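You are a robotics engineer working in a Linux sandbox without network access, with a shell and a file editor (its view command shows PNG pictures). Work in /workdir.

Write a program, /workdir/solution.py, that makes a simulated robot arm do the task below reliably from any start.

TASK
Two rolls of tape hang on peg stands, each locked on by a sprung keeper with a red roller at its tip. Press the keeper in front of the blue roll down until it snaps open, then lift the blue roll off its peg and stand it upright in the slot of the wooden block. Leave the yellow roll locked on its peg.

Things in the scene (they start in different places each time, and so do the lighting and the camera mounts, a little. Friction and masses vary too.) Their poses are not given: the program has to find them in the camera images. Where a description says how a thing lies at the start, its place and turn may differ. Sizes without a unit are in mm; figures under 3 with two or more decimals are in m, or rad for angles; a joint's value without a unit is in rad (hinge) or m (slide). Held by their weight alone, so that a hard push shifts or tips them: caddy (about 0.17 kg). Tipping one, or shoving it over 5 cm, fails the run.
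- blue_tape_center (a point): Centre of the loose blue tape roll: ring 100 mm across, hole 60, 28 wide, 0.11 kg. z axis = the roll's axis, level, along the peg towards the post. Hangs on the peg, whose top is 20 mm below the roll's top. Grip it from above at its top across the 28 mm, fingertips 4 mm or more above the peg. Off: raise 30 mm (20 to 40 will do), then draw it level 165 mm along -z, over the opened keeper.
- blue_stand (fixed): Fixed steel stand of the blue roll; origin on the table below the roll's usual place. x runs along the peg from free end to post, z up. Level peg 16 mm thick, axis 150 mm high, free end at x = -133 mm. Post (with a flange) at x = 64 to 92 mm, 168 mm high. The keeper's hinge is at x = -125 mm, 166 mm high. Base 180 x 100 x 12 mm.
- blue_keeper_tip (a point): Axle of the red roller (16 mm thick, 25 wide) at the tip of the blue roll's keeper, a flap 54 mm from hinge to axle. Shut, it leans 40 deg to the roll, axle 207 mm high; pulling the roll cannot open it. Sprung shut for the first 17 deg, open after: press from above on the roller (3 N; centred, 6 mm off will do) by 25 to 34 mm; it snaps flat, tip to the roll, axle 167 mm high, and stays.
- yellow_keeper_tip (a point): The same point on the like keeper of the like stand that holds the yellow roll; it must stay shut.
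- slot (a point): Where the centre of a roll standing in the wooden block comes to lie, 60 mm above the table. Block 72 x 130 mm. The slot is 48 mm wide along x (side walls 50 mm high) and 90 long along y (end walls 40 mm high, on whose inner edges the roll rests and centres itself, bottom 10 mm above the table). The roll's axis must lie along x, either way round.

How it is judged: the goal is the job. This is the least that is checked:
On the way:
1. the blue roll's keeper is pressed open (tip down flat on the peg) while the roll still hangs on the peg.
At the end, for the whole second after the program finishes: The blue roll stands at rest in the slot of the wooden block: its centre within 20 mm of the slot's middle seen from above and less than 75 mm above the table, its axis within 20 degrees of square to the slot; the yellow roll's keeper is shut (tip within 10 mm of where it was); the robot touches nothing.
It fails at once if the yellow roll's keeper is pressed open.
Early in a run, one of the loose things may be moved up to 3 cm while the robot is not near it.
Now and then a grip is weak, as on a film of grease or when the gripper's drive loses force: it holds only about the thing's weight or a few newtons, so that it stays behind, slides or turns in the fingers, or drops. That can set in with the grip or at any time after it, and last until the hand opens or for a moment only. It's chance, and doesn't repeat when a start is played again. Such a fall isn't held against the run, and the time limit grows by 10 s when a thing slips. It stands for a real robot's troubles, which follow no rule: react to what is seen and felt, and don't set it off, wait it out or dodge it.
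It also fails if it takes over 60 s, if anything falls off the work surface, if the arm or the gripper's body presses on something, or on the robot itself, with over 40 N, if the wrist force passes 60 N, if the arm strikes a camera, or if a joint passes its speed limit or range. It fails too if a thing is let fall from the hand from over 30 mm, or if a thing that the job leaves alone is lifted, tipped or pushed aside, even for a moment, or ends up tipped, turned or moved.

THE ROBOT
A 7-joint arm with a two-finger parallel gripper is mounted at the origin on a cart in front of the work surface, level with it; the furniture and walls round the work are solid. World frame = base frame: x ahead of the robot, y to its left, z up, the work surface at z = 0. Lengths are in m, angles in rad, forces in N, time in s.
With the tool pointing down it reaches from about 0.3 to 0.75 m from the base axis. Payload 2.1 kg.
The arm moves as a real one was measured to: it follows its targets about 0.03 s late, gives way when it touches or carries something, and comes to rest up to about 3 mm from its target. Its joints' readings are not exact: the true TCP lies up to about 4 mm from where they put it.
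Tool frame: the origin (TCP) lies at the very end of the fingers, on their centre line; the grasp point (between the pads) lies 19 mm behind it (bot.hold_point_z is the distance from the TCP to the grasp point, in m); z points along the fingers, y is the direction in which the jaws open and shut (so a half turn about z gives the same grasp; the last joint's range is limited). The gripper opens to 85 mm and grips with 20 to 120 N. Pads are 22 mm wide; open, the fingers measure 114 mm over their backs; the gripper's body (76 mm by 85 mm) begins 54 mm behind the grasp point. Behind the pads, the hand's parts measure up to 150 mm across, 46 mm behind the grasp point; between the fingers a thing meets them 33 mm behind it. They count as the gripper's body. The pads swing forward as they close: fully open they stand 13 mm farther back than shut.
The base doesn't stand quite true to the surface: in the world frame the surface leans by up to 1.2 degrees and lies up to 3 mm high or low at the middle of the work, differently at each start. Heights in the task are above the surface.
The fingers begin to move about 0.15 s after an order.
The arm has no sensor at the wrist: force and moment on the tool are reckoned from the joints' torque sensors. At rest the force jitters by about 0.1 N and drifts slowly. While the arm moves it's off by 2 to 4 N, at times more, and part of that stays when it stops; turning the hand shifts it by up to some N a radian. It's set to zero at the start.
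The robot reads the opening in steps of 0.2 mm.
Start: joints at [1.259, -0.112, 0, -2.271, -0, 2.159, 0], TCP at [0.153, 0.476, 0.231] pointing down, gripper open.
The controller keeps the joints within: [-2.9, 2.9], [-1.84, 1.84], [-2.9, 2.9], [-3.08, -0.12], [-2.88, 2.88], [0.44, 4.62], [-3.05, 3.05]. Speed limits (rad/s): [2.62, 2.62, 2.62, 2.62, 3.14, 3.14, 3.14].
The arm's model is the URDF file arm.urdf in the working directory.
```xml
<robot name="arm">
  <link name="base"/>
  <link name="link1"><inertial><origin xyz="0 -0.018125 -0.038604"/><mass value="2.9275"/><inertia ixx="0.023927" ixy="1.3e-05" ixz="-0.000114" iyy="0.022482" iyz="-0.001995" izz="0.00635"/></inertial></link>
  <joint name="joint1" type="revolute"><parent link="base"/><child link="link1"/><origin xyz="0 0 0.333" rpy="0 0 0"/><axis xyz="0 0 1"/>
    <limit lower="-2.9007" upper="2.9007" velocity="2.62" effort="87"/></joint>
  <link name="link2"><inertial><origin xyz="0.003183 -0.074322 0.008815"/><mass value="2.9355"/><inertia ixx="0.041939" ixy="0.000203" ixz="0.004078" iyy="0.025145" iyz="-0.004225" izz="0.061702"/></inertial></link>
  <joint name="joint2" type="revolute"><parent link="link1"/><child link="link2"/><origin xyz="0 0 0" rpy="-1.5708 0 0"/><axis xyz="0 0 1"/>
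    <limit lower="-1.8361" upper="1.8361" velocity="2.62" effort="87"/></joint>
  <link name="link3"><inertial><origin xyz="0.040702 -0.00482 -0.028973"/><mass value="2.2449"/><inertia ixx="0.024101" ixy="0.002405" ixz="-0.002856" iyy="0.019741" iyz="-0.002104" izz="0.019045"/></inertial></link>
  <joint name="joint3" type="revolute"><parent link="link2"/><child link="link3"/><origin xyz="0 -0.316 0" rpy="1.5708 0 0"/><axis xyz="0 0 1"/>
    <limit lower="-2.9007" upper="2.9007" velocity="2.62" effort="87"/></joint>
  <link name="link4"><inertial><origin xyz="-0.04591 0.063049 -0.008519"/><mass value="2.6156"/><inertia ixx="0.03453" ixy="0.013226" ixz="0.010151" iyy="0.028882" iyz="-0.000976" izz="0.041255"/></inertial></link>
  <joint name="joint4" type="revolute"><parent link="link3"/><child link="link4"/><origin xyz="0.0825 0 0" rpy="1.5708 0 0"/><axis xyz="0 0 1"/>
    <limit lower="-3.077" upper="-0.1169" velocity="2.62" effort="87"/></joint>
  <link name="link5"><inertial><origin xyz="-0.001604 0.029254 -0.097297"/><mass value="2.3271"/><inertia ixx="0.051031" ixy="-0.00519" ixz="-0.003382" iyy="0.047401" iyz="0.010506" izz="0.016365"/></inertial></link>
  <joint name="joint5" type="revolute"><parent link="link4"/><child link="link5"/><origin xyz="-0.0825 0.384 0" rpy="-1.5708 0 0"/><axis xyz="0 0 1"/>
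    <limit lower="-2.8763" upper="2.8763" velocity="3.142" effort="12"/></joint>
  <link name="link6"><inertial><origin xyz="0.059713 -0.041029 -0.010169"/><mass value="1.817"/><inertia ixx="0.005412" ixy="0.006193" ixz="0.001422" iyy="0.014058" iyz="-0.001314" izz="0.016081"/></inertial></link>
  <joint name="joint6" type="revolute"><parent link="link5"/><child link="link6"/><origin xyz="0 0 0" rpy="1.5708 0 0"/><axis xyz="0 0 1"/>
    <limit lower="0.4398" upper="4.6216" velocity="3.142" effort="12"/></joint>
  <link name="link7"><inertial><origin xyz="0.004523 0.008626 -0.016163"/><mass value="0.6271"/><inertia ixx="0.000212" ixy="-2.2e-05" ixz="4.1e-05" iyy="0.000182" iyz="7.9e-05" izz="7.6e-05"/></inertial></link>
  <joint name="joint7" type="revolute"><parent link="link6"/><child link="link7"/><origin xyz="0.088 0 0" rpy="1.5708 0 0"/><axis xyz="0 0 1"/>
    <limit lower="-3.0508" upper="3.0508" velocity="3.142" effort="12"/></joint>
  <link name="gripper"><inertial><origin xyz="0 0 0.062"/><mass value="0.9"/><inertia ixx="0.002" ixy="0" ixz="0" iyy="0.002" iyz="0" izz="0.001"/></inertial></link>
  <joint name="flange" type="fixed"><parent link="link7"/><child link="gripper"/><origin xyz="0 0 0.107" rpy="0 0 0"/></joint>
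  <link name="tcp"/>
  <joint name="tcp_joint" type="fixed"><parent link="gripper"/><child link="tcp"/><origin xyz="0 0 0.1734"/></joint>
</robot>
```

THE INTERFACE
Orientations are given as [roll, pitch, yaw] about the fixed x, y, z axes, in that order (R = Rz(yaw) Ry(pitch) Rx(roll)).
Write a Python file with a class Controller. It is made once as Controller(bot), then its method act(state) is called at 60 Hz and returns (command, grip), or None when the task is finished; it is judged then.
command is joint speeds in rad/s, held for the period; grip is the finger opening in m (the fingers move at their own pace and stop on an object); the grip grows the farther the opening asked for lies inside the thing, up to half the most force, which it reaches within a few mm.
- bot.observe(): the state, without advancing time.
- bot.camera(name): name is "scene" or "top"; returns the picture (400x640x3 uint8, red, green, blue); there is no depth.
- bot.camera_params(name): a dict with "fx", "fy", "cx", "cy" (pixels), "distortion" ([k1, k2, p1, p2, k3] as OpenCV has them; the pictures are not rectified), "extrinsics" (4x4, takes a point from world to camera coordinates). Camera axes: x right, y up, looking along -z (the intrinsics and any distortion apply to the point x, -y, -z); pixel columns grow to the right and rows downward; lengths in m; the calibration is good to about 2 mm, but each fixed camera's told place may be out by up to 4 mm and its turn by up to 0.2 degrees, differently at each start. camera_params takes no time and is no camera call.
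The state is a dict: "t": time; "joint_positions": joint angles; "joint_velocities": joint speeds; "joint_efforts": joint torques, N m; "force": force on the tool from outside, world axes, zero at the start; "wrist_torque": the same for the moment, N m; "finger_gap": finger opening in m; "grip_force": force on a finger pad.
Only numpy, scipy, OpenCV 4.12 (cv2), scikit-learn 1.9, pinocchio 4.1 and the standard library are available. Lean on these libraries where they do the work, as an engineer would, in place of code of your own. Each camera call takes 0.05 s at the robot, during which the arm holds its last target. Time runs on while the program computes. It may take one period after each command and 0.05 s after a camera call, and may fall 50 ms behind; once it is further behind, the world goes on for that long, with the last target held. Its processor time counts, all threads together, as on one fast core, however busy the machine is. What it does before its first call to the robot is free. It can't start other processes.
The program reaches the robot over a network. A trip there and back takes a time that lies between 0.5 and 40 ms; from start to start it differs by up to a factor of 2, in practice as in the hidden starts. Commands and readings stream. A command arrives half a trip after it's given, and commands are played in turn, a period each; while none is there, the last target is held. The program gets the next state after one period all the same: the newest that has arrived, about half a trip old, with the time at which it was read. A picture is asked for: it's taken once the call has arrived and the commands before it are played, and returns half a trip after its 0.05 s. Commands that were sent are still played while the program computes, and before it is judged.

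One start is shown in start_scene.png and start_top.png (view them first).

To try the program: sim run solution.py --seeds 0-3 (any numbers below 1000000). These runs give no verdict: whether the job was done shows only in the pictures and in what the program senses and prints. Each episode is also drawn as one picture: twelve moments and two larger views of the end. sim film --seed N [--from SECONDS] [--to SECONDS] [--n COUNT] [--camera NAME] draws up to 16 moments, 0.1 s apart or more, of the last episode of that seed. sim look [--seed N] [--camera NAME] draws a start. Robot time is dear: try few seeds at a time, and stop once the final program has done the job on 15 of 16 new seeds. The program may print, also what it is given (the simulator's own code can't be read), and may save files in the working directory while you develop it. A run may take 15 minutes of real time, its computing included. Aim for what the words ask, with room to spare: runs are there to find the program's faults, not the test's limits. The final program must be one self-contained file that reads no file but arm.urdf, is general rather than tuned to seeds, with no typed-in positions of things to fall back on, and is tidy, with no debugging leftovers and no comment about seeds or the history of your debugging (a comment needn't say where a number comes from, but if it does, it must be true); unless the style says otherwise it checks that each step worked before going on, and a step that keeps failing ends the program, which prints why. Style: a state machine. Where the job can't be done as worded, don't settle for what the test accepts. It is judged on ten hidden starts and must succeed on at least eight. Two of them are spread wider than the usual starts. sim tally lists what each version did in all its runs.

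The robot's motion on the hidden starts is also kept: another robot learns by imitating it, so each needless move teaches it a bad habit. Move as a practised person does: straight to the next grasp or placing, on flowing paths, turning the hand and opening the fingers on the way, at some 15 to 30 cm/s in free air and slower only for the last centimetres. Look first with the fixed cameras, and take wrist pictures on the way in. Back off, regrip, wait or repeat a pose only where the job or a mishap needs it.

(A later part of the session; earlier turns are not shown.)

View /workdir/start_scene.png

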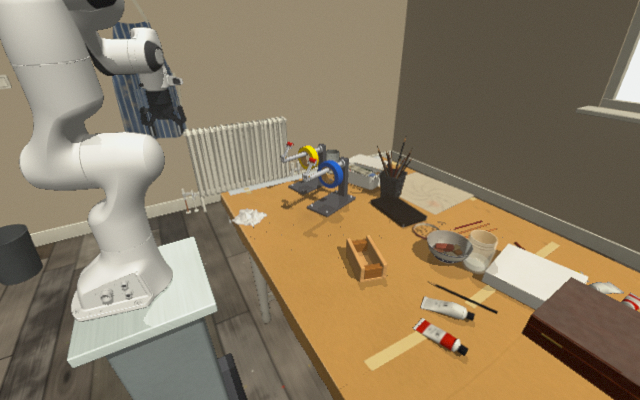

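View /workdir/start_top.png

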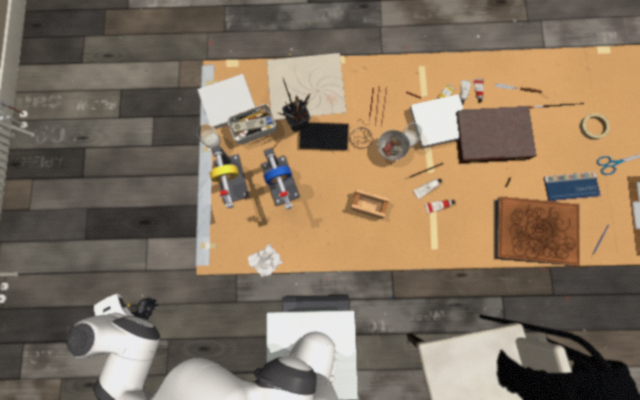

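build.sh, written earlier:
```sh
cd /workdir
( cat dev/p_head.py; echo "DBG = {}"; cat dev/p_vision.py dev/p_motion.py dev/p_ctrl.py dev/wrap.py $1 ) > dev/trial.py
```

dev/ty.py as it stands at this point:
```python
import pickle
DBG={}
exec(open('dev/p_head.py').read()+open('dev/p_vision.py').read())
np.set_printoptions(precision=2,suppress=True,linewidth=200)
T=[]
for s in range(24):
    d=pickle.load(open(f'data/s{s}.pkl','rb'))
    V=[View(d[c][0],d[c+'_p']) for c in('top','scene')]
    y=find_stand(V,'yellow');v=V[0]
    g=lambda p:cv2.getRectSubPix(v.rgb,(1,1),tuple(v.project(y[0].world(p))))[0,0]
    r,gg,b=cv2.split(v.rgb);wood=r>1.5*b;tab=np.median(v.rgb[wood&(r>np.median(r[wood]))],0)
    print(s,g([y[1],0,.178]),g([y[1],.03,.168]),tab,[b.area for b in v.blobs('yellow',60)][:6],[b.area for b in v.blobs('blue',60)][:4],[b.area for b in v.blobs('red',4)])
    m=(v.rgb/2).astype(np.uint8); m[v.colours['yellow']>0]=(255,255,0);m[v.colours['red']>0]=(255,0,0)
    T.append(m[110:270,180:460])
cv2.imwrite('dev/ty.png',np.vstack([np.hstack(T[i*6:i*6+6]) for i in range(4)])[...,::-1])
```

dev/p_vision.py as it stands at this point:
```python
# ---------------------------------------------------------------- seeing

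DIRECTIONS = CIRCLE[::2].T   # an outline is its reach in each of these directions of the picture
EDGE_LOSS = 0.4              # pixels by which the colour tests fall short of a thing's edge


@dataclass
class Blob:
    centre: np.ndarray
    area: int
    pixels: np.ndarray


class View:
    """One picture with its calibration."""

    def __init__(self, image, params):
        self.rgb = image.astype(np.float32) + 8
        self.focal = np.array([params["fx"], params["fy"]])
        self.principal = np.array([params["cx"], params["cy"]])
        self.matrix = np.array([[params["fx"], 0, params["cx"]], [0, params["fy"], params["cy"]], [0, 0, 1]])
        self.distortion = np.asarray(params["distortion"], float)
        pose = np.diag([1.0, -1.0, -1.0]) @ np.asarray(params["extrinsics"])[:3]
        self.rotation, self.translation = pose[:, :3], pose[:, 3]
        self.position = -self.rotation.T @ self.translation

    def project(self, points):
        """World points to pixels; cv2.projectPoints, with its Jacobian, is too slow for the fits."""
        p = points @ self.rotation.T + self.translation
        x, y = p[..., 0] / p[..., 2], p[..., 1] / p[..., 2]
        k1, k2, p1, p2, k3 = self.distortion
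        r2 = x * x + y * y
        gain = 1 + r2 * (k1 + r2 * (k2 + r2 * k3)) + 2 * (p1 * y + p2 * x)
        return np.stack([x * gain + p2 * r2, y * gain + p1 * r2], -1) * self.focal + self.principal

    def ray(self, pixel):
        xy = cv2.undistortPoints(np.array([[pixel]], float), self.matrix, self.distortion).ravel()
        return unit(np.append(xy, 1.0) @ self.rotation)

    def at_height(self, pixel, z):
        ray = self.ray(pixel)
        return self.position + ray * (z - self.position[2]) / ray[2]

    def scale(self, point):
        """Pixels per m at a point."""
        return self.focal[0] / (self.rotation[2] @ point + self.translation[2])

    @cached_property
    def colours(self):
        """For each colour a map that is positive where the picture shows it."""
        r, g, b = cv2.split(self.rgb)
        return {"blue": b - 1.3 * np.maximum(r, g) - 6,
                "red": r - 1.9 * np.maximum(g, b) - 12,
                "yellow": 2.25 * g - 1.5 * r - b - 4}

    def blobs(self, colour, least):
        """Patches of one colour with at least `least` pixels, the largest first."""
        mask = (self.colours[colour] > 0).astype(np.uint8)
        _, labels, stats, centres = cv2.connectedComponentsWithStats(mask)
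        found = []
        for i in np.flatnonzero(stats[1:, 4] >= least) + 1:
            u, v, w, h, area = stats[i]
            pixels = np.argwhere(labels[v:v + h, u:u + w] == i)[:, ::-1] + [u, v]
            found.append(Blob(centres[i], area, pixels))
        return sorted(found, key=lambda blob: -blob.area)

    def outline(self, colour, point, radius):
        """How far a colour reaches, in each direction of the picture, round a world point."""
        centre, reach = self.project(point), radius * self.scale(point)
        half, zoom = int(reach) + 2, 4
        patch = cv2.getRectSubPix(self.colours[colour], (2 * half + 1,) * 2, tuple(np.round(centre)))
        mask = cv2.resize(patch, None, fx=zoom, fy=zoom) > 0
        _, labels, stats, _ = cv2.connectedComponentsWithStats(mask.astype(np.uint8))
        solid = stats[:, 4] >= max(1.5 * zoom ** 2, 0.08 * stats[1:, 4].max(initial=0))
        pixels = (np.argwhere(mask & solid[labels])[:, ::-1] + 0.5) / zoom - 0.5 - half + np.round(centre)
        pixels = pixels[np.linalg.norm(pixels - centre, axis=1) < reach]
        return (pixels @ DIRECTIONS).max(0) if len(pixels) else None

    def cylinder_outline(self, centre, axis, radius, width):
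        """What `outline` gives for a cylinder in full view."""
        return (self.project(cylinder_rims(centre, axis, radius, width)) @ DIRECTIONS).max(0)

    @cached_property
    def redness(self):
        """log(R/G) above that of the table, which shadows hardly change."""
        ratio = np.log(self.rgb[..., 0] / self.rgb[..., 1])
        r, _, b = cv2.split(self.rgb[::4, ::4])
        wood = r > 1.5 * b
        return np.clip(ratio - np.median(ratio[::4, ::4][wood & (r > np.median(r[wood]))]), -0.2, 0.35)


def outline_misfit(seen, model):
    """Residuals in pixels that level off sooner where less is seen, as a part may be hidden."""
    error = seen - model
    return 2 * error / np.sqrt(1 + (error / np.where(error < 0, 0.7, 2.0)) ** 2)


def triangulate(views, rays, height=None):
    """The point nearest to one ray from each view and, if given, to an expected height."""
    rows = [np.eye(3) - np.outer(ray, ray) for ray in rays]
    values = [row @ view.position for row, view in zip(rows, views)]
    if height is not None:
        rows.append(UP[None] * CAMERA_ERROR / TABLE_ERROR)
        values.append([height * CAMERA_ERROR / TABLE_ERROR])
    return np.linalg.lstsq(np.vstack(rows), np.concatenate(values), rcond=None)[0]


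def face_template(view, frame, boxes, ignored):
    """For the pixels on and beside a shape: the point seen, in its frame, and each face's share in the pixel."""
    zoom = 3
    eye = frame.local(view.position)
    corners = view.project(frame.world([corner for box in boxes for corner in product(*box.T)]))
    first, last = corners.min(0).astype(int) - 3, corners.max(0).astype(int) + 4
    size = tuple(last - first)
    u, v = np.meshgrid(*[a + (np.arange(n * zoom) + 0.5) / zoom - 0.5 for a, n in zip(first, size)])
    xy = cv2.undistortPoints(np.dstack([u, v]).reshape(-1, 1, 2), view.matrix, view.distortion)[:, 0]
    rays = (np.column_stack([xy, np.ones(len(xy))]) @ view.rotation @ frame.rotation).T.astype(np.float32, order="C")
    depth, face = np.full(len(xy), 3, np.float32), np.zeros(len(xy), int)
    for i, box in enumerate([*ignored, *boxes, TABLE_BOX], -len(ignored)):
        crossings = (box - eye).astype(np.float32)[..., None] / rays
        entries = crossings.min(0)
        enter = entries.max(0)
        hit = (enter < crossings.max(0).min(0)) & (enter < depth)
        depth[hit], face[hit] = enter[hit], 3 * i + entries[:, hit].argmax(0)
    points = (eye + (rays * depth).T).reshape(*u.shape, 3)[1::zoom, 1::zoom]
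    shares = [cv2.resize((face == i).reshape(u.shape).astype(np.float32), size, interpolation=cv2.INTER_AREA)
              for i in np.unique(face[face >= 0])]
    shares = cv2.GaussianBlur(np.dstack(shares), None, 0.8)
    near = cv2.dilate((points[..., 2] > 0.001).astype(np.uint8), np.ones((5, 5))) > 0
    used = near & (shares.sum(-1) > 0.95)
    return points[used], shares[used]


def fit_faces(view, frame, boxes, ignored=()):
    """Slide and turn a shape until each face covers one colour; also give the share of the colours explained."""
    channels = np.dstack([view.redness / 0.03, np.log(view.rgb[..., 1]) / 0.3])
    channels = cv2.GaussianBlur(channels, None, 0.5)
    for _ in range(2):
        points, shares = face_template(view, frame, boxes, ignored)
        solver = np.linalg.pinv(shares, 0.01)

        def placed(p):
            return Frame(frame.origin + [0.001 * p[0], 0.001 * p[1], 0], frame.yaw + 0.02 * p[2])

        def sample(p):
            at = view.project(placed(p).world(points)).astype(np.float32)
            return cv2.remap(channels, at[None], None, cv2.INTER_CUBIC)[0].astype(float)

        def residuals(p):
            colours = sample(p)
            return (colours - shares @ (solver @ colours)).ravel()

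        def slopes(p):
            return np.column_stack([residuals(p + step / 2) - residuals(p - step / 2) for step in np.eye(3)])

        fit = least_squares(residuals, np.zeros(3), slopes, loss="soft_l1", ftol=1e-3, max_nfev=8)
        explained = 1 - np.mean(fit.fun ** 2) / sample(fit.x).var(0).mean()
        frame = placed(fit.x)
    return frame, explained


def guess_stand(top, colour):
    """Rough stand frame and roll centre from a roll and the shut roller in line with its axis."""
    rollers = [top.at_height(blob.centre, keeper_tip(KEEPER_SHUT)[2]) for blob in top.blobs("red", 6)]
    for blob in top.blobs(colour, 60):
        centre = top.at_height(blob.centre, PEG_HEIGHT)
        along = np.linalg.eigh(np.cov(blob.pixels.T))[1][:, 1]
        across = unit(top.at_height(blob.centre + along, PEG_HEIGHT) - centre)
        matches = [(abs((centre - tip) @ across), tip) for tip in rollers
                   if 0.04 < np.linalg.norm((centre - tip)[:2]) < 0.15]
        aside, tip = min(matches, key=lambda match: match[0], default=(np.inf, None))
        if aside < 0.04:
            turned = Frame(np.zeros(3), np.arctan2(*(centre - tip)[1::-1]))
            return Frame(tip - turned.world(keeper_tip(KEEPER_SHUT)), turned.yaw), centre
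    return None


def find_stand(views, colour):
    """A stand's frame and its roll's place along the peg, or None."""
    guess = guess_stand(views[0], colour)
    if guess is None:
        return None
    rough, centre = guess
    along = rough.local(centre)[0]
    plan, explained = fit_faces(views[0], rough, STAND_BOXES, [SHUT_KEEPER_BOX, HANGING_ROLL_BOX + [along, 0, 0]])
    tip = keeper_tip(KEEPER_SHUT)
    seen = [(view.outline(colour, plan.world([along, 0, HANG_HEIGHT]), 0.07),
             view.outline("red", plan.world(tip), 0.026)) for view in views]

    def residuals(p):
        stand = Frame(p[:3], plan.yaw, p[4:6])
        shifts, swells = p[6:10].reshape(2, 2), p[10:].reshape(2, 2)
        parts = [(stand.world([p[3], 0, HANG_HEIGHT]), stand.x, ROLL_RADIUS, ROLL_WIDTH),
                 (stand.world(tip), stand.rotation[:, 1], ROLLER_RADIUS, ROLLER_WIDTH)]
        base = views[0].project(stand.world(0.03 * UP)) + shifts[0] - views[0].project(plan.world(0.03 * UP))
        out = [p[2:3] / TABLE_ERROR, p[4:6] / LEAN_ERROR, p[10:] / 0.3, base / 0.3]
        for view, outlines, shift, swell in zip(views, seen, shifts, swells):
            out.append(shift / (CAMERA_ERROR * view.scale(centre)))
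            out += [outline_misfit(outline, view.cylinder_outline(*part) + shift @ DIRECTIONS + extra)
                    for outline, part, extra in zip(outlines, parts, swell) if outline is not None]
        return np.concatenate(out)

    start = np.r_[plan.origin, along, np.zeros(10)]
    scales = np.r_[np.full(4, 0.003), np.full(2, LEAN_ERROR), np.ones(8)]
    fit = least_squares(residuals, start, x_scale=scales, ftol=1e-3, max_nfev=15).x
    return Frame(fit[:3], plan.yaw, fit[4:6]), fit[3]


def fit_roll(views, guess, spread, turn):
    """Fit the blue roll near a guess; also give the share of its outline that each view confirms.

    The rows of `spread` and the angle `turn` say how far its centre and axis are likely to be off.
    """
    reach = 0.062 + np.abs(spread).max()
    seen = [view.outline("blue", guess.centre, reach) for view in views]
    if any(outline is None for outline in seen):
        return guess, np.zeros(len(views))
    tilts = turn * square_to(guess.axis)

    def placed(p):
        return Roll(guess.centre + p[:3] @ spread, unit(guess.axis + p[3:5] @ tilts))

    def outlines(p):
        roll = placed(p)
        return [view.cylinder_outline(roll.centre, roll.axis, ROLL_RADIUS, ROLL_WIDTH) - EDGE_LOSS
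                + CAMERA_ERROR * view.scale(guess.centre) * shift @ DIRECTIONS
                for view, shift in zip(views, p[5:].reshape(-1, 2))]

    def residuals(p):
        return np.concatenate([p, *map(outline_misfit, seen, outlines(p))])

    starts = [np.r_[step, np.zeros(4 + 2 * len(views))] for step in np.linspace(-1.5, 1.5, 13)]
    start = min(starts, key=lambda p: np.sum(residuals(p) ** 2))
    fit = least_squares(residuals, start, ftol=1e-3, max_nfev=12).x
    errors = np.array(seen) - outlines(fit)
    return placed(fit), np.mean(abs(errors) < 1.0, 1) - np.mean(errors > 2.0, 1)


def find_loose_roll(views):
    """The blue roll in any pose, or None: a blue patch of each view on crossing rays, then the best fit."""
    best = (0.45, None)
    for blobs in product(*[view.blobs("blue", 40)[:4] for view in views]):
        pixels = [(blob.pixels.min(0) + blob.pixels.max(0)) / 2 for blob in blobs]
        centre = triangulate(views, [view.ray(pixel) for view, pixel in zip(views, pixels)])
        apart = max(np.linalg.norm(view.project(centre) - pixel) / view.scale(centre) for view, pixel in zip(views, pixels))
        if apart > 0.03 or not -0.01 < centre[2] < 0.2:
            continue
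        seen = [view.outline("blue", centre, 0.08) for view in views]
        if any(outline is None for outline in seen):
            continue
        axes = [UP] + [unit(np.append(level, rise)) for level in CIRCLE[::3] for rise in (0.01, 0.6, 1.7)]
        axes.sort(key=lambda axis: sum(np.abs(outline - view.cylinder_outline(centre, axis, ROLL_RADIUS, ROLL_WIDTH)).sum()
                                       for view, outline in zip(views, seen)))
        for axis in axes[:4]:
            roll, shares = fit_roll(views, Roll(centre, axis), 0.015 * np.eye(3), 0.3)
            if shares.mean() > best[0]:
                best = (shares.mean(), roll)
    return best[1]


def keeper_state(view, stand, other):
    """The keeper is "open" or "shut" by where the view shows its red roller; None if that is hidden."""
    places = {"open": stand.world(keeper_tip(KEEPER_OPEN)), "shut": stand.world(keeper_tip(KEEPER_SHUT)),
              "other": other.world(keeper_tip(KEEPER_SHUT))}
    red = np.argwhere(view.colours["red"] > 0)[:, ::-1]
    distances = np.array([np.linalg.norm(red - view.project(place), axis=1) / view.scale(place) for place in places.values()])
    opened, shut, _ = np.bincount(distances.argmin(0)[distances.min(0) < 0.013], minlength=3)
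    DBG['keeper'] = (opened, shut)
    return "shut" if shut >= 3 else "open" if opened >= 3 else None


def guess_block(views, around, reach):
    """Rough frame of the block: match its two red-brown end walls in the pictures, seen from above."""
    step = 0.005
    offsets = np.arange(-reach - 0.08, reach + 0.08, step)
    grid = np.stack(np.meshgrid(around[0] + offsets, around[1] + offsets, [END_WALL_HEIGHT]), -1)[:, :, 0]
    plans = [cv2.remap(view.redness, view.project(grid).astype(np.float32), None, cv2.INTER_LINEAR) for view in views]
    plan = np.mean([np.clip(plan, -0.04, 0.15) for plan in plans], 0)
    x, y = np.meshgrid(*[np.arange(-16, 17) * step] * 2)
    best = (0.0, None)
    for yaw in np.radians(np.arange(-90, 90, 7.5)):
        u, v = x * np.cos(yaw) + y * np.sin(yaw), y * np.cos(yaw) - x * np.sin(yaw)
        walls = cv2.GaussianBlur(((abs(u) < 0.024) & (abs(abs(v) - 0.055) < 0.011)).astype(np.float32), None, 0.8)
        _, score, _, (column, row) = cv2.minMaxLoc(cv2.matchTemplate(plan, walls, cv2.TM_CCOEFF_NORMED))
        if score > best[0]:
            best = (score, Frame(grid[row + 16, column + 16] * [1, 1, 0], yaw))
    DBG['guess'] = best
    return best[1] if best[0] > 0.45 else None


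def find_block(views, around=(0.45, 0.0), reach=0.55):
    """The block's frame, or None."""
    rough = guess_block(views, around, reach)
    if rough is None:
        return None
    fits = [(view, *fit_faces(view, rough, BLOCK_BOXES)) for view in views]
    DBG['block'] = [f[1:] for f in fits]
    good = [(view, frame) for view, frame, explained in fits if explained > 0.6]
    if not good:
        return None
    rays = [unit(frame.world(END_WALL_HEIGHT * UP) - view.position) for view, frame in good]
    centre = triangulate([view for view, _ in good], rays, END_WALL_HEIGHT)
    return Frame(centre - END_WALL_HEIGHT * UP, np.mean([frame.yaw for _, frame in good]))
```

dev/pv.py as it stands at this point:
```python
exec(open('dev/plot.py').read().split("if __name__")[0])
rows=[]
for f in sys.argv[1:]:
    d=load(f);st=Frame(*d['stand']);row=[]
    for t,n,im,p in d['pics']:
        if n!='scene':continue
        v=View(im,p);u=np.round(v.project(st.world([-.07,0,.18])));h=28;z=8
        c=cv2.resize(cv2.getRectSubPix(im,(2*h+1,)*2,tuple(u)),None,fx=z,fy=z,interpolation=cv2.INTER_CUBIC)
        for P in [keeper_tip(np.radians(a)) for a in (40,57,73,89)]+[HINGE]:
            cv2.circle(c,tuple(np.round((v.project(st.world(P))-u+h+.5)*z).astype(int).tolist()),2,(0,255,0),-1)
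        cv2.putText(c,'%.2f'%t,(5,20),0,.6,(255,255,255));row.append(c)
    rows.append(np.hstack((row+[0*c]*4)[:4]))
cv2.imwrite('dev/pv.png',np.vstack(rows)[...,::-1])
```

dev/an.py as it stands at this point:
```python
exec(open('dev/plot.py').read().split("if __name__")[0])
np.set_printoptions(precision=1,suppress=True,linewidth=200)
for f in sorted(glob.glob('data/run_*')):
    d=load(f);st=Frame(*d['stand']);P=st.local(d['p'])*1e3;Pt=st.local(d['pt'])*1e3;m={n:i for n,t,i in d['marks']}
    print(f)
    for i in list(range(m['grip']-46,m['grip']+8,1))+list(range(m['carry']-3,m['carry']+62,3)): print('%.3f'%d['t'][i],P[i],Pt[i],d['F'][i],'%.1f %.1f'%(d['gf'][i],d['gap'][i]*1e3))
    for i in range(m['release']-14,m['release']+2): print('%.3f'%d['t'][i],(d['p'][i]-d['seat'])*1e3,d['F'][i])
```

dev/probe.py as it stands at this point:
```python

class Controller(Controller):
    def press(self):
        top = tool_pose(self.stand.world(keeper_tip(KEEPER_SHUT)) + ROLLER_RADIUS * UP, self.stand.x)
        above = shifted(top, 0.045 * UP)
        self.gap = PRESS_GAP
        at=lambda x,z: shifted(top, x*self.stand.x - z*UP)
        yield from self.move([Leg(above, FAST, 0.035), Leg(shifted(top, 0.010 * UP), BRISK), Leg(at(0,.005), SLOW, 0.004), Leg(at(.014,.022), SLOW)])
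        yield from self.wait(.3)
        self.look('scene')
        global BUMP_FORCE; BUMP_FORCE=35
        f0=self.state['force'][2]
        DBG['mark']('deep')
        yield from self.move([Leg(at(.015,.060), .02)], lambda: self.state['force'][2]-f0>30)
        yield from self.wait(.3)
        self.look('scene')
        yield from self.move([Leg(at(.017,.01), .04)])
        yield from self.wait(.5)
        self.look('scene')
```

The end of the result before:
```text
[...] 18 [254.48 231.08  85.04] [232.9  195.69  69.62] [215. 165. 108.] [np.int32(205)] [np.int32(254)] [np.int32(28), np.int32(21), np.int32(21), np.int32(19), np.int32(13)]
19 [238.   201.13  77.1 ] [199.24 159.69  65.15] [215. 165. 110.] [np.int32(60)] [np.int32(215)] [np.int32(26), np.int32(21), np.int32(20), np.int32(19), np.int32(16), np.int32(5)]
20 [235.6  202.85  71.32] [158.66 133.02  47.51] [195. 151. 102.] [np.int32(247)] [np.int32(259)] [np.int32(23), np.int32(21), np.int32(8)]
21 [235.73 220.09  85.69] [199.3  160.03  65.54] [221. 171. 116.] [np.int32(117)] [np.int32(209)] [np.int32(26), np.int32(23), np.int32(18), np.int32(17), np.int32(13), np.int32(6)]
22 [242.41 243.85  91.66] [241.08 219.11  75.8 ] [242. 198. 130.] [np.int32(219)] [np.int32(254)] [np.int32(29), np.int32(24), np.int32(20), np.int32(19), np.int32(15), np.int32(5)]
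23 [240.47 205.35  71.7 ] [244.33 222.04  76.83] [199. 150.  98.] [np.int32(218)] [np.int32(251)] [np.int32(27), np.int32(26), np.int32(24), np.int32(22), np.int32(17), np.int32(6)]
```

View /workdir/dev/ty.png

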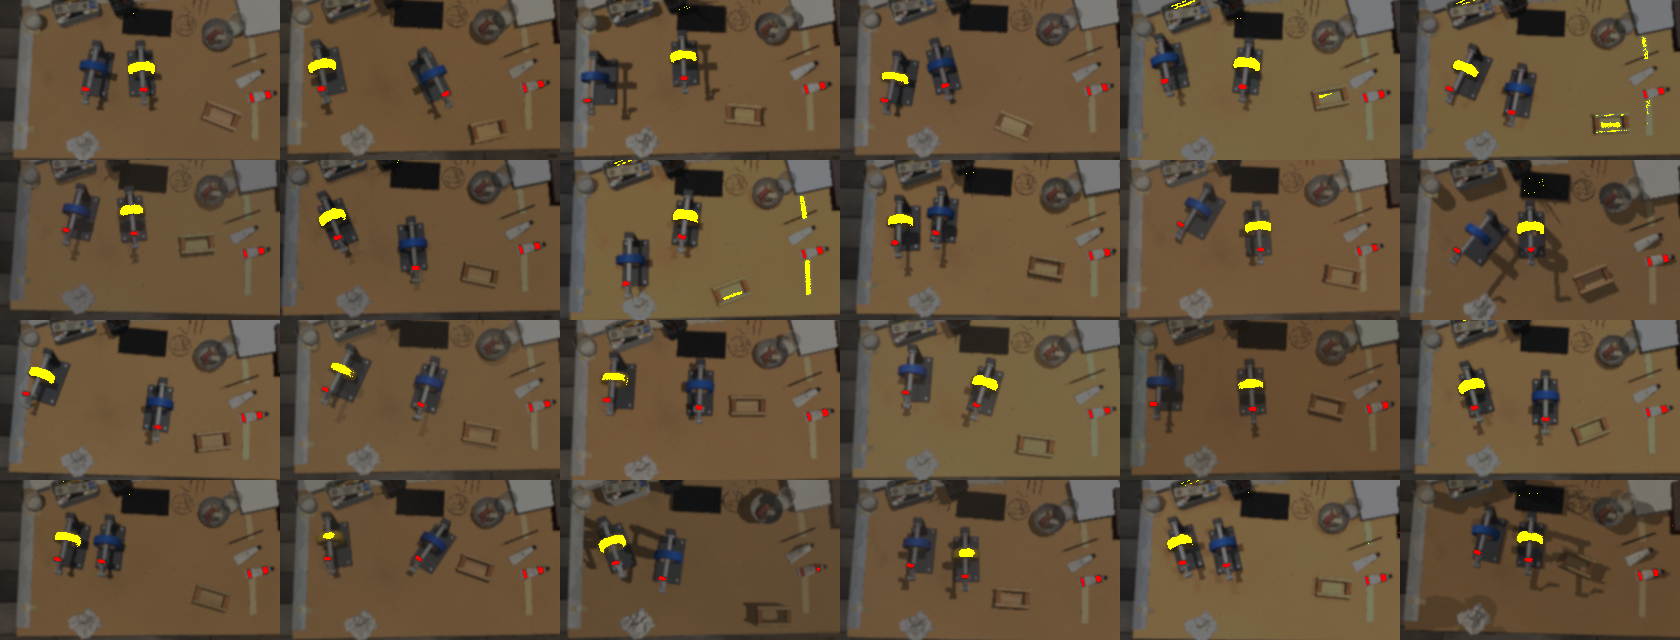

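```bash
cd /workdir; python3 - <<'E'
s=open('dev/p_vision.py').read()
a=s.index('    @cached_property\n    def colours');b=s.index('    def blobs')
s=s[:a]+'''    @cached_property
    def table(self):
        """The table's colour: the median of the brighter orange pixels."""
        pixels = self.rgb[::4, ::4].reshape(-1, 3)
        pixels = pixels[pixels[:, 0] > 1.5 * pixels[:, 2]]
        return np.median(pixels[pixels[:, 0] >= np.median(pixels[:, 0])], 0)

    @cached_property
    def colours(self):
        """For each colour a map that is positive where the picture shows it."""
        r, g, b = cv2.split(self.rgb)
        table_r, table_g, table_b = self.table
        return {"blue": b - 1.3 * np.maximum(r, g) - 6,
                "red": r - 1.9 * np.maximum(g, b) - 12,
                "yellow": np.minimum(g - 1.25 * table_g / table_b * b - 4, 3 * (g - 0.95 * table_g / table_r * r))}

'''+s[b:]
a=s.index('        ratio = np.log(self.rgb');b=s.index('\n\ndef outline_misfit')
s=s[:a]+"        return np.clip(np.log(self.rgb[..., 0] / self.rgb[..., 1] * self.table[1] / self.table[0]), -0.2, 0.35)\n"+s[b:]
a=s.index('def guess_stand');b=s.index('    tip = keeper_tip(KEEPER_SHUT)\n    seen')
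s=s[:a]+'''def guess_stand(top, colour):
    """A stand's frame and its roll's centre from above alone: a roll with a shut roller in line with its axis."""
    shut = keeper_tip(KEEPER_SHUT)
    rollers = [top.at_height(blob.centre, shut[2]) for blob in top.blobs("red", 4)]
    for blob in top.blobs(colour, 50):
        centre = top.at_height(blob.centre, PEG_HEIGHT)
        longest = np.linalg.eigh(np.cov(blob.pixels.T))[1][:, 1]
        across = unit(top.at_height(blob.centre + longest, PEG_HEIGHT) - centre)
        for tip in sorted(rollers, key=lambda tip: abs((centre - tip) @ across)):
            if not 0.04 < np.linalg.norm((centre - tip)[:2]) < 0.15 or abs((centre - tip) @ across) > 0.05:
                continue
            yaw = np.arctan2(*(centre - tip)[1::-1])
            rough = Frame(tip - pin.exp3(yaw * UP) @ shut, yaw)
            roll_box = HANGING_ROLL_BOX + [rough.local(centre)[0], 0, 0]
            frame, explained = fit_faces(top, rough, STAND_BOXES, [SHUT_KEEPER_BOX, roll_box])
            DBG['plan'] = (frame, explained, rough)
            if explained > 0.55:
                return frame, centre
    return None


def find_stand(views, colour):
    """A stand's frame and its roll's place along the peg, or None. The first view is the one from above."""
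    guess = guess_stand(views[0], colour)
    if guess is None:
        return None
    plan, centre = guess
    along = plan.local(centre)[0]
'''+s[b:]
open('dev/p_vision.py','w').write(s)
E
sed -i "s/print(s,g.*/print(s,y[0].origin*1e3,round(np.degrees(y[0].yaw),1),round(y[1]*1e3),np.degrees(y[0].lean),round(DBG['plan'][1],2),[int(b.area) for b in v.blobs('yellow',50)][:6]); y=find_stand(V,'blue'); print('    ',np.degrees(y[0].lean),round(y[1]*1e3),round(DBG['plan'][1],2))/" dev/ty.py; python3 dev/ty.py | paste - -
sh dev/build.sh dev/probe.py; sim run dev/trial.py --seeds 19 | grep -v Frame; python3 dev/pv.py data/run_*; python3 - <<'E'
exec(open('dev/plot.py').read().split("if __name__")[0])
np.set_printoptions(precision=1,suppress=True,linewidth=200)
for f in sorted(glob.glob('data/run_*')):
    d=load(f);st=Frame(*d['stand']);P=st.local(d['p'])*1e3;Pt=st.local(d['pt'])*1e3;m={n:i for n,t,i in d['marks']}
    for i in range(m['deep']-70,len(P)-50,5): print('%.3f'%d['t'][i],P[i],Pt[i],d['F'][i],'%.1f %.1f'%(d['gf'][i],d['gap'][i]*1e3))
E
```

View /workdir/dev/pv.png

```text
0 [604.29 -45.37   2.7 ] 3.6 -2 [0.57 0.41] 0.92 [268]	     [0.2  0.41] 4 0.93
1 [585.97 275.34  -1.55] 11.6 4 [-0.23  0.85] 0.94 [280]	     [-0.21  1.12] -1 0.94
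2 [626.25   3.01   0.15] 1.9 3 [0.56 0.23] 0.83 [251]	     [-0.37  0.05] 2 0.79
3 [553.63 245.76  -0.85] -8.5 3 [-0.29 -0.44] 0.92 [255]	     [ 0.07 -0.46] -1 0.93
4 [621.57 -17.53   0.88] -8.0 3 [0.01 1.12] 0.78 [254]	     [-0.11  0.91] 4 0.9
5 [597.79 208.41   1.57] -23.2 4 [0.53 0.37] 0.91 [238]	     [0.35 0.45] 5 0.89
6 [640.3  -27.39   1.13] 7.5 4 [0.02 0.69] 0.76 [232]	     [0.37 0.35] 0 0.92
7 [620.83 225.01   3.12] 22.0 2 [ 0.27 -0.29] 0.94 [286]	     [ 0.81 -0.57] 2 0.92
8 [640.72 -14.6    0.27] -8.1 1 [-0.22  1.07] 0.68 [256]	     [0.06 0.08] 2 0.86
9 [615.07 247.21  -0.11] 0.9 3 [0.02 0.51] 0.9 [246]	     [-0.29  0.97] 2 0.91
10 [593.   -69.67   1.43] 2.2 2 [0.62 0.73] 0.92 [251]	     [0.15 0.64] 5 0.97
11 [605.09 -16.9   -1.86] 2.3 0 [-0.2   0.11] 0.91 [274]	     [-0.31  0.03] 1 0.94
12 [635.01 294.08  -0.91] -16.6 1 [ 0.27 -0.14] 0.76 [236]	     [ 0.03 -0.17] 4 0.92
13 [646.15 223.93   0.31] -24.7 1 [0.15 0.62] 0.95 [236]	     [0.09 0.8 ] 4 0.95
14 [646.25 249.39  -0.47] -2.7 3 [-0.66 -0.16] 0.89 [271]	     [-0.21  0.2 ] 3 0.87
15 [602.49 -64.7   -1.55] -16.2 4 [0.21 0.65] 0.88 [232]	     [-0.24 -0.06] 7 0.88
16 [582.46 -21.81   1.46] 2.8 5 [0.55 0.09] 0.86 [244]	     [ 0.28 -0.14] -2 0.92
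17 [590.36 192.91   0.89] 16.2 5 [-0.66  0.59] 0.9 [261]	     [0.05 0.7 ] 4 0.88
18 [631.38 218.25   0.82] -9.7 4 [-0.11 -0.46] 0.92 [255]	     [ 0.06 -0.51] -1 0.92
19 [640.71 265.03  -0.74] 6.8 2 [ 0.05 -0.32] 0.94 [227]	     [0.19 0.06] 4 0.95
20 [613.73 236.29   0.35] 20.8 -1 [-0.4  -0.31] 0.88 [303]	     [-0.55 -0.12] 1 0.95
21 [592.35  -7.23   2.35] 2.1 -2 [-0.34  0.86] 0.89 [222]	     [0.17 0.31] 3 0.92
22 [628.57 234.66  -3.41] 17.8 1 [-0.42  0.57] 0.91 [256]	     [-0.21  0.66] 3 0.9
23 [617.64 -34.08   2.73] -2.2 2 [-0.13  0.25] 0.81 [270]	     [-0.58 -0.02] 2 0.94
seed 19: ran (9.47 s, 0.21 s of it while the program computed)
  peaks (forces smoothed over 0.04 s; joint_speed as a share of its limit): {'wrist_N': 32.12, 'joint_speed': 0.23}
  printed:
    Done: the blue roll stands in the slot.
    [('survey', 0.0), ('press', 0.33), ('deep', 4.42)] end 8.12
    data/run_221913016_61_-10.pkl
seed 19 drawn, picture: /workdir/pics/film_29_19.png
1 run
3.250 [-89.5   0.7 218.5] [-90.3   0.  218.3] [ 1.3  1.8 -1.6] 0.0 1.9
3.333 [-89.2  -0.1 218.3] [-90.3   0.  215. ] [ 1.5  1.7 -1.4] 0.0 1.9
3.417 [-89.   -0.2 216.6] [-89.9   0.  211.7] [0.3 0.7 2.8] 2.1 1.9
3.500 [-88.3  -0.4 214.1] [-88.6   0.  208.7] [0.7 0.9 2.7] 1.5 1.9
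3.583 [-87.4  -0.4 209.8] [-86.7  -0.  206. ] [1.4 2.  0.4] 0.7 1.9
3.667 [-85.7  -0.4 205. ] [-84.6  -0.  203.4] [ 1.3  2.3 -1.4] 0.0 1.9
3.750 [-83.5  -0.7 201.5] [-82.4  -0.  200.9] [ 1.2  2.4 -0.9] 0.0 1.9
3.833 [-81.1  -0.7 199.7] [-80.3  -0.  198.3] [ 1.4  2.5 -0.5] 0.0 1.9
3.917 [-79.1  -0.7 197.9] [-78.2  -0.  195.8] [ 1.   2.7 -0.8] 0.0 1.9
4.000 [-77.2  -0.8 195.4] [-76.8  -0.  194. ] [ 0.5  2.8 -1.3] 0.0 1.9
4.083 [-75.8  -0.7 193.2] [-76.3  -0.  193.4] [ 1.   2.1 -1.4] 0.0 1.9
4.167 [-75.5  -0.4 192.8] [-76.3  -0.  193.4] [ 0.5  2.5 -0.9] 0.0 1.9
4.250 [-75.1  -0.1 193.2] [-76.3  -0.  193.4] [ 0.9  2.4 -0.6] 0.0 1.9
4.333 [-75.   -0.1 193.4] [-76.3  -0.  193.4] [ 0.6  2.4 -0.9] 0.0 1.9
4.417 [-75.   -0.1 193.4] [-76.2  -0.  193.3] [ 0.7  2.4 -0.9] 0.0 1.9
4.550 [-75.   -0.1 193.4] [-76.2  -0.  192.7] [ 0.6  2.5 -0.8] 0.0 1.9
4.633 [-75.1  -0.1 193.3] [-76.2  -0.  191.8] [ 0.8  2.5 -0.7] 0.0 1.9
4.717 [-75.5  -0.2 192.6] [-76.2  -0.  190.4] [ 0.9  2.3 -0.5] 0.0 1.9
4.800 [-75.6  -0.4 191.1] [-76.1  -0.  188.8] [ 0.5  2.2 -0.5] 0.0 1.9
4.883 [-75.3  -0.3 189.2] [-76.1  -0.  187.1] [-0.3  1.2  2.4] 1.8 1.9
4.967 [-74.4  -0.3 188.9] [-76.   -0.1 185.4] [0.1 1.2 3.7] 2.1 1.9
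5.050 [-74.4  -0.3 188.6] [-76.   -0.1 183.8] [0.3 1.1 5.2] 2.8 1.9
5.133 [-74.   -0.3 187.8] [-75.9  -0.1 182.1] [0.2 0.9 7.1] 3.7 1.9
5.217 [-73.4  -0.2 187. ] [-75.9  -0.1 180.4] [-0.5  0.8 10.1] 5.3 1.9
5.300 [-72.9  -0.2 186.6] [-75.8  -0.1 178.8] [-0.4  0.7 11.6] 6.0 1.9
5.383 [-72.7  -0.2 186. ] [-75.8  -0.1 177.1] [-0.6  0.4 13.9] 7.1 1.9
5.467 [-72.2  -0.2 185.4] [-75.7  -0.1 175.4] [-0.7 -0.  16. ] 8.2 1.9
5.550 [-71.4  -0.1 184.9] [-75.7  -0.1 173.8] [-0.4 -0.6 17.5] 9.1 1.9
5.633 [-70.4  -0.1 184.3] [-75.6  -0.1 172.1] [-0.3 -1.2 19.6] 10.1 1.9
5.717 [-70.2  -0.1 183.7] [-75.6  -0.1 170.4] [-0.7 -1.6 21.9] 11.4 1.9
5.800 [-70.   -0.  183.2] [-75.5  -0.1 168.8] [-1.5 -1.9 23.9] 12.2 1.9
5.883 [-69.8  -0.  182.5] [-75.5  -0.1 167.1] [-2.1 -2.2 26.1] 13.4 1.9
5.967 [-69.5   0.  181.9] [-75.4  -0.1 165.4] [-3.  -2.6 28. ] 14.5 1.9
6.050 [-69.4   0.1 181.3] [-75.4  -0.1 164.1] [-3.5 -2.8 30.1] 15.6 1.9
6.133 [-69.2   0.1 181. ] [-75.4  -0.1 164.1] [-3.7 -2.5 30.5] 15.9 1.9
6.217 [-69.2   0.1 181. ] [-75.4  -0.1 164.1] [-3.6 -2.6 30.7] 15.9 1.9
6.300 [-69.2   0.1 181. ] [-75.4  -0.1 164.1] [-3.6 -2.6 30.7] 15.9 1.9
6.442 [-69.2   0.1 181. ] [-75.4  -0.1 164.5] [-3.6 -2.6 30.7] 15.9 1.9
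6.525 [-69.1   0.1 181.1] [-75.3  -0.1 166.5] [-4.2 -2.6 30.4] 15.7 1.9
6.608 [-68.8   0.2 181.8] [-75.1  -0.1 169.6] [-4.  -2.5 27.7] 14.4 1.9
6.692 [-69.1   0.1 183.3] [-74.9  -0.1 173. ] [-2.6 -2.1 22.2] 11.7 1.9
6.775 [-69.6   0.  184.5] [-74.8  -0.1 176.3] [-2.  -1.7 18. ] 9.5 1.9
6.858 [-69.8  -0.  185.5] [-74.6  -0.1 179.6] [-1.5 -1.  14.4] 7.6 1.9
6.942 [-70.2  -0.1 186.7] [-74.4  -0.1 183. ] [-0.5 -0.6  9.4] 5.3 1.9
7.025 [-70.7  -0.1 187.9] [-74.3  -0.1 186.3] [ 0.4 -0.2  4.9] 3.2 1.9
7.108 [-71.4  -0.2 189. ] [-74.1  -0.  189.6] [-0.3 -0.2  1.7] 1.9 1.9
7.192 [-72.2   0.  190.5] [-73.9  -0.  192.9] [ 0.6  1.2 -1.9] 0.0 1.9
7.275 [-72.4   1.1 193. ] [-73.7  -0.  196.3] [ 0.8  1.5 -1.7] 0.0 1.9
```

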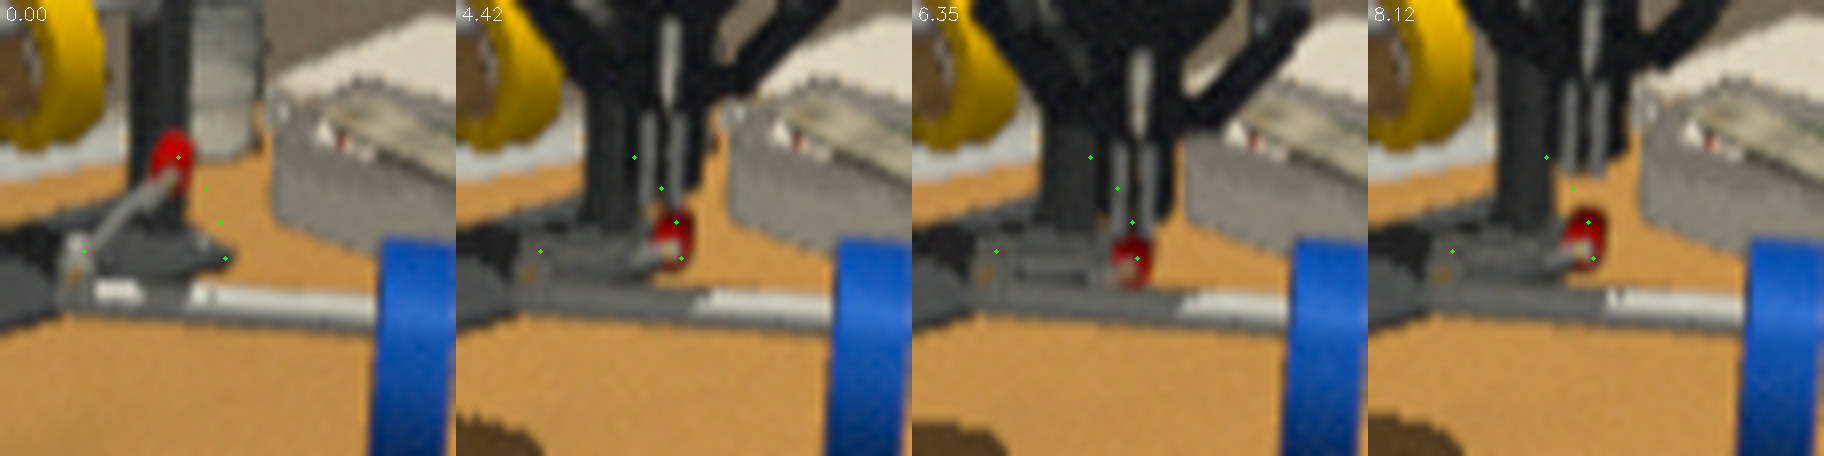

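```bash
cd /workdir; mv data/run_* data/old; sed -i 's/at(.015,.060), .02/at(.012,.075), .025/; s/f0>30/f0>48/; s/BUMP_FORCE=35/BUMP_FORCE=50/; s/at(.017,.01), .04/at(.017,-.02), .08/; s/self.wait(.5)/self.wait(1.5)/' dev/probe.py
sh dev/build.sh dev/probe.py; sim run dev/trial.py --seeds 12 | grep -v Frame; python3 dev/pv.py data/run_*; python3 - <<'E'
exec(open('dev/plot.py').read().split("if __name__")[0])
np.set_printoptions(precision=1,suppress=True,linewidth=200)
for f in sorted(glob.glob('data/run_*')):
    d=load(f);st=Frame(*d['stand']);P=st.local(d['p'])*1e3;Pt=st.local(d['pt'])*1e3;m={n:i for n,t,i in d['marks']}
    for i in range(m['deep']-70,len(P)-110,5): print('%.3f'%d['t'][i],P[i],Pt[i],d['F'][i],'%.1f %.1f'%(d['gf'][i],d['gap'][i]*1e3))
E
```

View /workdir/dev/pv.png

```text
seed 12: ran (10.66 s, 0.23 s of it while the program computed)
  peaks (forces smoothed over 0.04 s; joint_speed as a share of its limit): {'wrist_N': 37.32, 'joint_speed': 0.25}
  printed:
    Done: the blue roll stands in the slot.
    [('survey', 0.0), ('press', 0.35), ('deep', 4.45)] end 9.31
    data/run_221981029_54_-12.pkl
seed 12 drawn, picture: /workdir/pics/film_30_12.png
1 run
3.283 [-89.4   0.1 219.5] [-90.2   0.  218.5] [-1.5 -0.2  0.6] 0.0 1.9
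3.367 [-89.4  -0.4 219.1] [-90.2   0.  215.2] [-2.1  0.4  4.3] 2.1 1.9
3.450 [-88.6  -0.3 218.1] [-89.9   0.  211.9] [-1.7  0.2  5.4] 2.0 1.9
3.533 [-88.5  -0.4 214.3] [-88.7   0.  208.8] [-2.1  1.   3.6] 1.3 1.9
3.617 [-87.8  -0.4 209.3] [-86.8  -0.  206.1] [-1.8  1.4  0.9] 0.3 1.9
3.700 [-86.   -0.6 205.1] [-84.7  -0.  203.5] [-1.   0.3  0.3] 0.0 1.9
3.783 [-83.8  -0.7 202.4] [-82.6  -0.  201. ] [-1.4  0.5 -0.7] 0.0 1.9
3.867 [-81.6  -0.7 200.4] [-80.5  -0.  198.4] [-1.   0.7 -0.7] 0.0 1.9
3.950 [-79.6  -0.7 198.2] [-78.4  -0.  195.8] [-1.9  0.8 -0.8] 0.0 1.9
4.033 [-77.6  -0.8 195.5] [-76.9  -0.  194.1] [-2.3  0.7 -1.3] 0.0 1.9
4.117 [-76.1  -0.6 193.5] [-76.4  -0.  193.4] [-2.1  0.5 -1.3] 0.0 1.9
4.200 [-75.6  -0.4 193.2] [-76.3  -0.  193.4] [-2.4  1.  -0.8] 0.0 1.9
4.283 [-75.3  -0.8 193.5] [-76.3  -0.  193.4] [-2.1  0.6 -0.8] 0.0 1.9
4.367 [-75.3  -1.  193.5] [-76.3  -0.  193.4] [-2.   0.7 -1.1] 0.0 1.9
4.450 [-75.3  -1.  193.5] [-76.3  -0.  193.3] [-2.1  0.7 -0.9] 0.0 1.9
4.583 [-75.3  -1.  193.5] [-76.4  -0.  192.5] [-2.   0.7 -1.1] 0.0 1.9
4.667 [-75.4  -0.9 193.4] [-76.4  -0.  191.3] [-2.   0.8 -0.9] 0.0 1.9
4.750 [-76.   -0.6 192.4] [-76.5  -0.  189.4] [-1.7  1.2 -0.7] 0.0 1.9
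4.833 [-75.8  -0.6 190.5] [-76.6  -0.  187.3] [-2.4  0.5  3.4] 2.4 1.9
4.917 [-74.2  -0.6 190. ] [-76.7  -0.  185.2] [-1.8 -0.2  6. ] 3.4 1.9
5.000 [-73.7  -0.6 189.1] [-76.8  -0.  183.1] [-2.   0.   7.8] 4.4 1.9
5.083 [-73.1  -0.5 188.2] [-76.9  -0.  181. ] [-2.3 -0.3 11.9] 6.2 1.9
5.167 [-72.6  -0.5 187.4] [-76.9  -0.  179. ] [-3.   0.  13.5] 7.1 1.9
5.250 [-72.3  -0.6 186.7] [-77.   -0.  176.9] [-3.5  0.1 17.4] 8.8 1.9
5.333 [-71.8  -0.5 185.9] [-77.1  -0.  174.8] [-4.2  0.1 20.2] 10.4 1.9
5.417 [-71.3  -0.5 185. ] [-77.2  -0.  172.7] [-4.7  0.  23.8] 12.0 1.9
5.500 [-70.6  -0.5 184.3] [-77.3  -0.  170.6] [-4.2 -0.1 26.4] 13.4 1.9
5.583 [-69.2  -0.5 183.7] [-77.4  -0.  168.6] [-3.  -0.3 28.6] 14.5 1.9
5.667 [-68.3  -0.5 182.8] [-77.5  -0.  166.5] [-3.1 -0.3 31.7] 16.2 1.9
5.750 [-67.7  -0.5 181.9] [-77.6  -0.1 164.4] [-3.3 -0.1 34.5] 17.7 1.9
5.833 [-66.8  -0.5 181.2] [-77.6  -0.1 162.3] [-2.3 -0.5 36.9] 18.7 1.9
5.917 [-63.6  -0.5 181. ] [-77.7  -0.1 160.2] [ 9.7 -1.6 32.8] 18.3 1.9
6.000 [-59.   -0.6 177.1] [-77.8  -0.1 158.1] [18.2 -0.7 24.7] 15.6 1.9
6.083 [-54.7  -0.5 174.8] [-77.9  -0.1 156.1] [28.1 -2.1 18.3] 15.9 1.9
6.167 [-53.3  -0.7 171. ] [-78.   -0.1 154. ] [24.7 -1.7  9.3] 10.7 1.9
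6.250 [-57.3  -0.7 164.9] [-78.   -0.1 152.7] [22.2 -3.1 11.3] 14.4 1.9
6.333 [-57.2  -0.9 165. ] [-78.   -0.1 152.7] [20.3 -2.  12.8] 10.4 1.9
6.417 [-57.6  -0.8 165.4] [-78.   -0.1 152.7] [22.8 -2.8 14.1] 12.1 1.9
6.500 [-57.7  -0.8 165.4] [-78.   -0.1 152.7] [22.6 -2.5 14. ] 12.1 1.9
6.642 [-57.6  -0.8 165.5] [-78.   -0.1 153.8] [22.6 -2.7 13.8] 12.0 1.9
6.725 [-58.   -0.6 166.2] [-77.7  -0.1 158.5] [20.7 -3.3 12.8] 11.1 1.9
6.808 [-60.3  -0.5 169.6] [-77.3  -0.1 165.1] [15.8 -2.5 12.3] 8.7 1.9
6.892 [-65.2  -0.4 175. ] [-76.9  -0.  171.8] [ 7.4 -0.9 10.1] 6.2 1.9
6.975 [-69.6  -0.3 180. ] [-76.5  -0.  178.4] [13.4 -0.   0.3] 7.0 1.9
7.058 [-69.2  -0.2 183.7] [-76.1  -0.  185.1] [ 9.9  0.1 -0. ] 4.9 1.9
7.142 [-69.1  -0.2 188.1] [-75.7  -0.  191.7] [ 7.1 -0.7 -0.3] 3.5 1.9
7.225 [-69.3  -0.2 194.9] [-75.4  -0.  198.4] [ 4.4 -0.1  0.1] 2.7 1.9
7.308 [-69.6  -0.1 202.5] [-75.   -0.  205.1] [ 0.3 -0.1  1.7] 1.0 1.9
7.392 [-71.8  -0.1 208.7] [-74.6   0.  211.7] [-1.8 -0.3  1.6] 0.0 1.9
7.475 [-72.8  -0.2 214.2] [-74.2   0.  218.4] [-2.1 -0.9  0.7] 0.0 1.9
```

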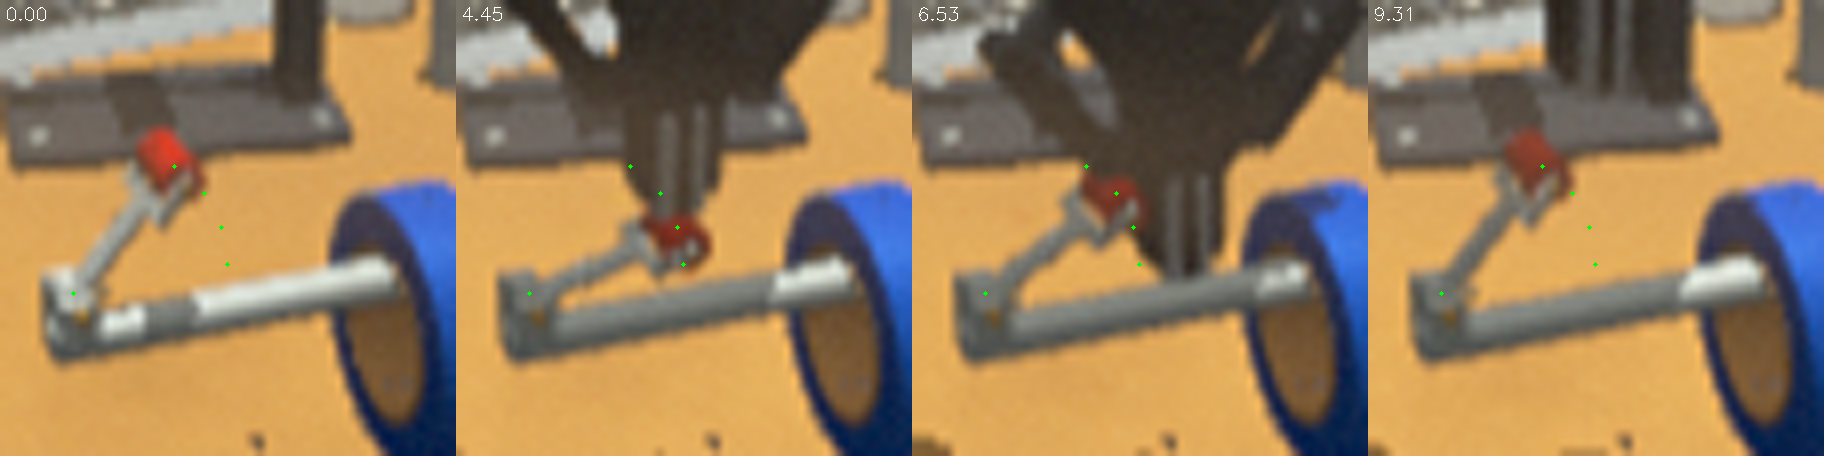

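```bash
cd /workdir; mv data/run_* data/old; cat > dev/sysid.py <<'E'
exec(open('dev/plot.py').read().split("if __name__")[0])
np.set_printoptions(precision=4,suppress=True,linewidth=200)
g=lambda x,o=0:gaussian_filter1d(x,1.5,axis=0,order=o,truncate=6)/DT**o
rows=[];C=[]
for f in sorted(glob.glob('data/old/run_*'))[:2]:
    d=load(f);t=d['t'];ok=np.ones(len(t),bool)
    for i in np.flatnonzero(abs(np.diff(t)-DT)>.003): ok[max(0,i-8):i+9]=False
    ok[:25]=False;ok[-70:]=False
    q,v,a,qt=g(d['q']),g(d['q'],1),g(g(d['q'],1),1),g(d['qt'])
    M=np.array([pin.crba(arm.model,arm.data,x)@y for x,y in zip(q,a)])
    for j in (0,1,3,5,6):
        X=np.c_[M[:,j],v[:,j],np.tanh(v[:,j]/.02),np.ones(len(t))][ok];y=(qt-q)[ok,j]
        c=np.linalg.lstsq(X,y,rcond=None)[0];print('j',j+1,'K=%.0f'%(1/c[0]),c[1:],'rms mrad %.2f'%(np.std(y-X@c)*1e3))
    p,v,a,pt=g(d['p']),g(d['p'],1),g(g(d['p'],1),1),g(d['pt'])
    for j in range(3):
        X=np.c_[a,v[:,j],np.tanh(v[:,j]/.01),np.ones(len(t))][ok];y=(pt-p)[ok,j]
        c=np.linalg.lstsq(X,y,rcond=None)[0];print('xyz'[j],c,'rms mm %.2f'%(np.std(y-X@c)*1e3))
E
python3 dev/sysid.py
```

```text
j 1 K=544 [0.0389 0.003  0.0003] rms mrad 4.56
j 2 K=214 [ 0.049   0.003  -0.0005] rms mrad 3.69
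j 4 K=279 [ 0.0604  0.0001 -0.0006] rms mrad 3.15
j 6 K=-34 [ 0.0508  0.0009 -0.0022] rms mrad 4.10
j 7 K=-2 [ 0.0372  0.0081 -0.0004] rms mrad 3.88
x [ 0.0039  0.0009 -0.001   0.0449  0.0003 -0.0009] rms mm 1.17
y [ 0.0007  0.0033 -0.0004  0.0481 -0.0006  0.0006] rms mm 0.79
z [-0.0008 -0.0002  0.0044  0.0425  0.0002 -0.0005] rms mm 0.79
j 1 K=582 [ 0.037   0.0029 -0.0018] rms mrad 3.19
j 2 K=352 [ 0.06    0.0018 -0.0016] rms mrad 4.41
j 4 K=242 [ 0.068  0.001 -0.001] rms mrad 4.12
j 6 K=-28 [ 0.0589  0.0038 -0.003 ] rms mrad 4.48
j 7 K=-1 [ 0.0538  0.0048 -0.0003] rms mrad 2.83
x [ 0.004   0.0005 -0.0006  0.0466  0.0014 -0.0011] rms mm 1.06
y [-0.0003  0.0043 -0.      0.0518 -0.0006  0.0003] rms mm 0.73
z [-0.0005  0.0004  0.005   0.0475  0.0002 -0.0001] rms mm 0.85
```

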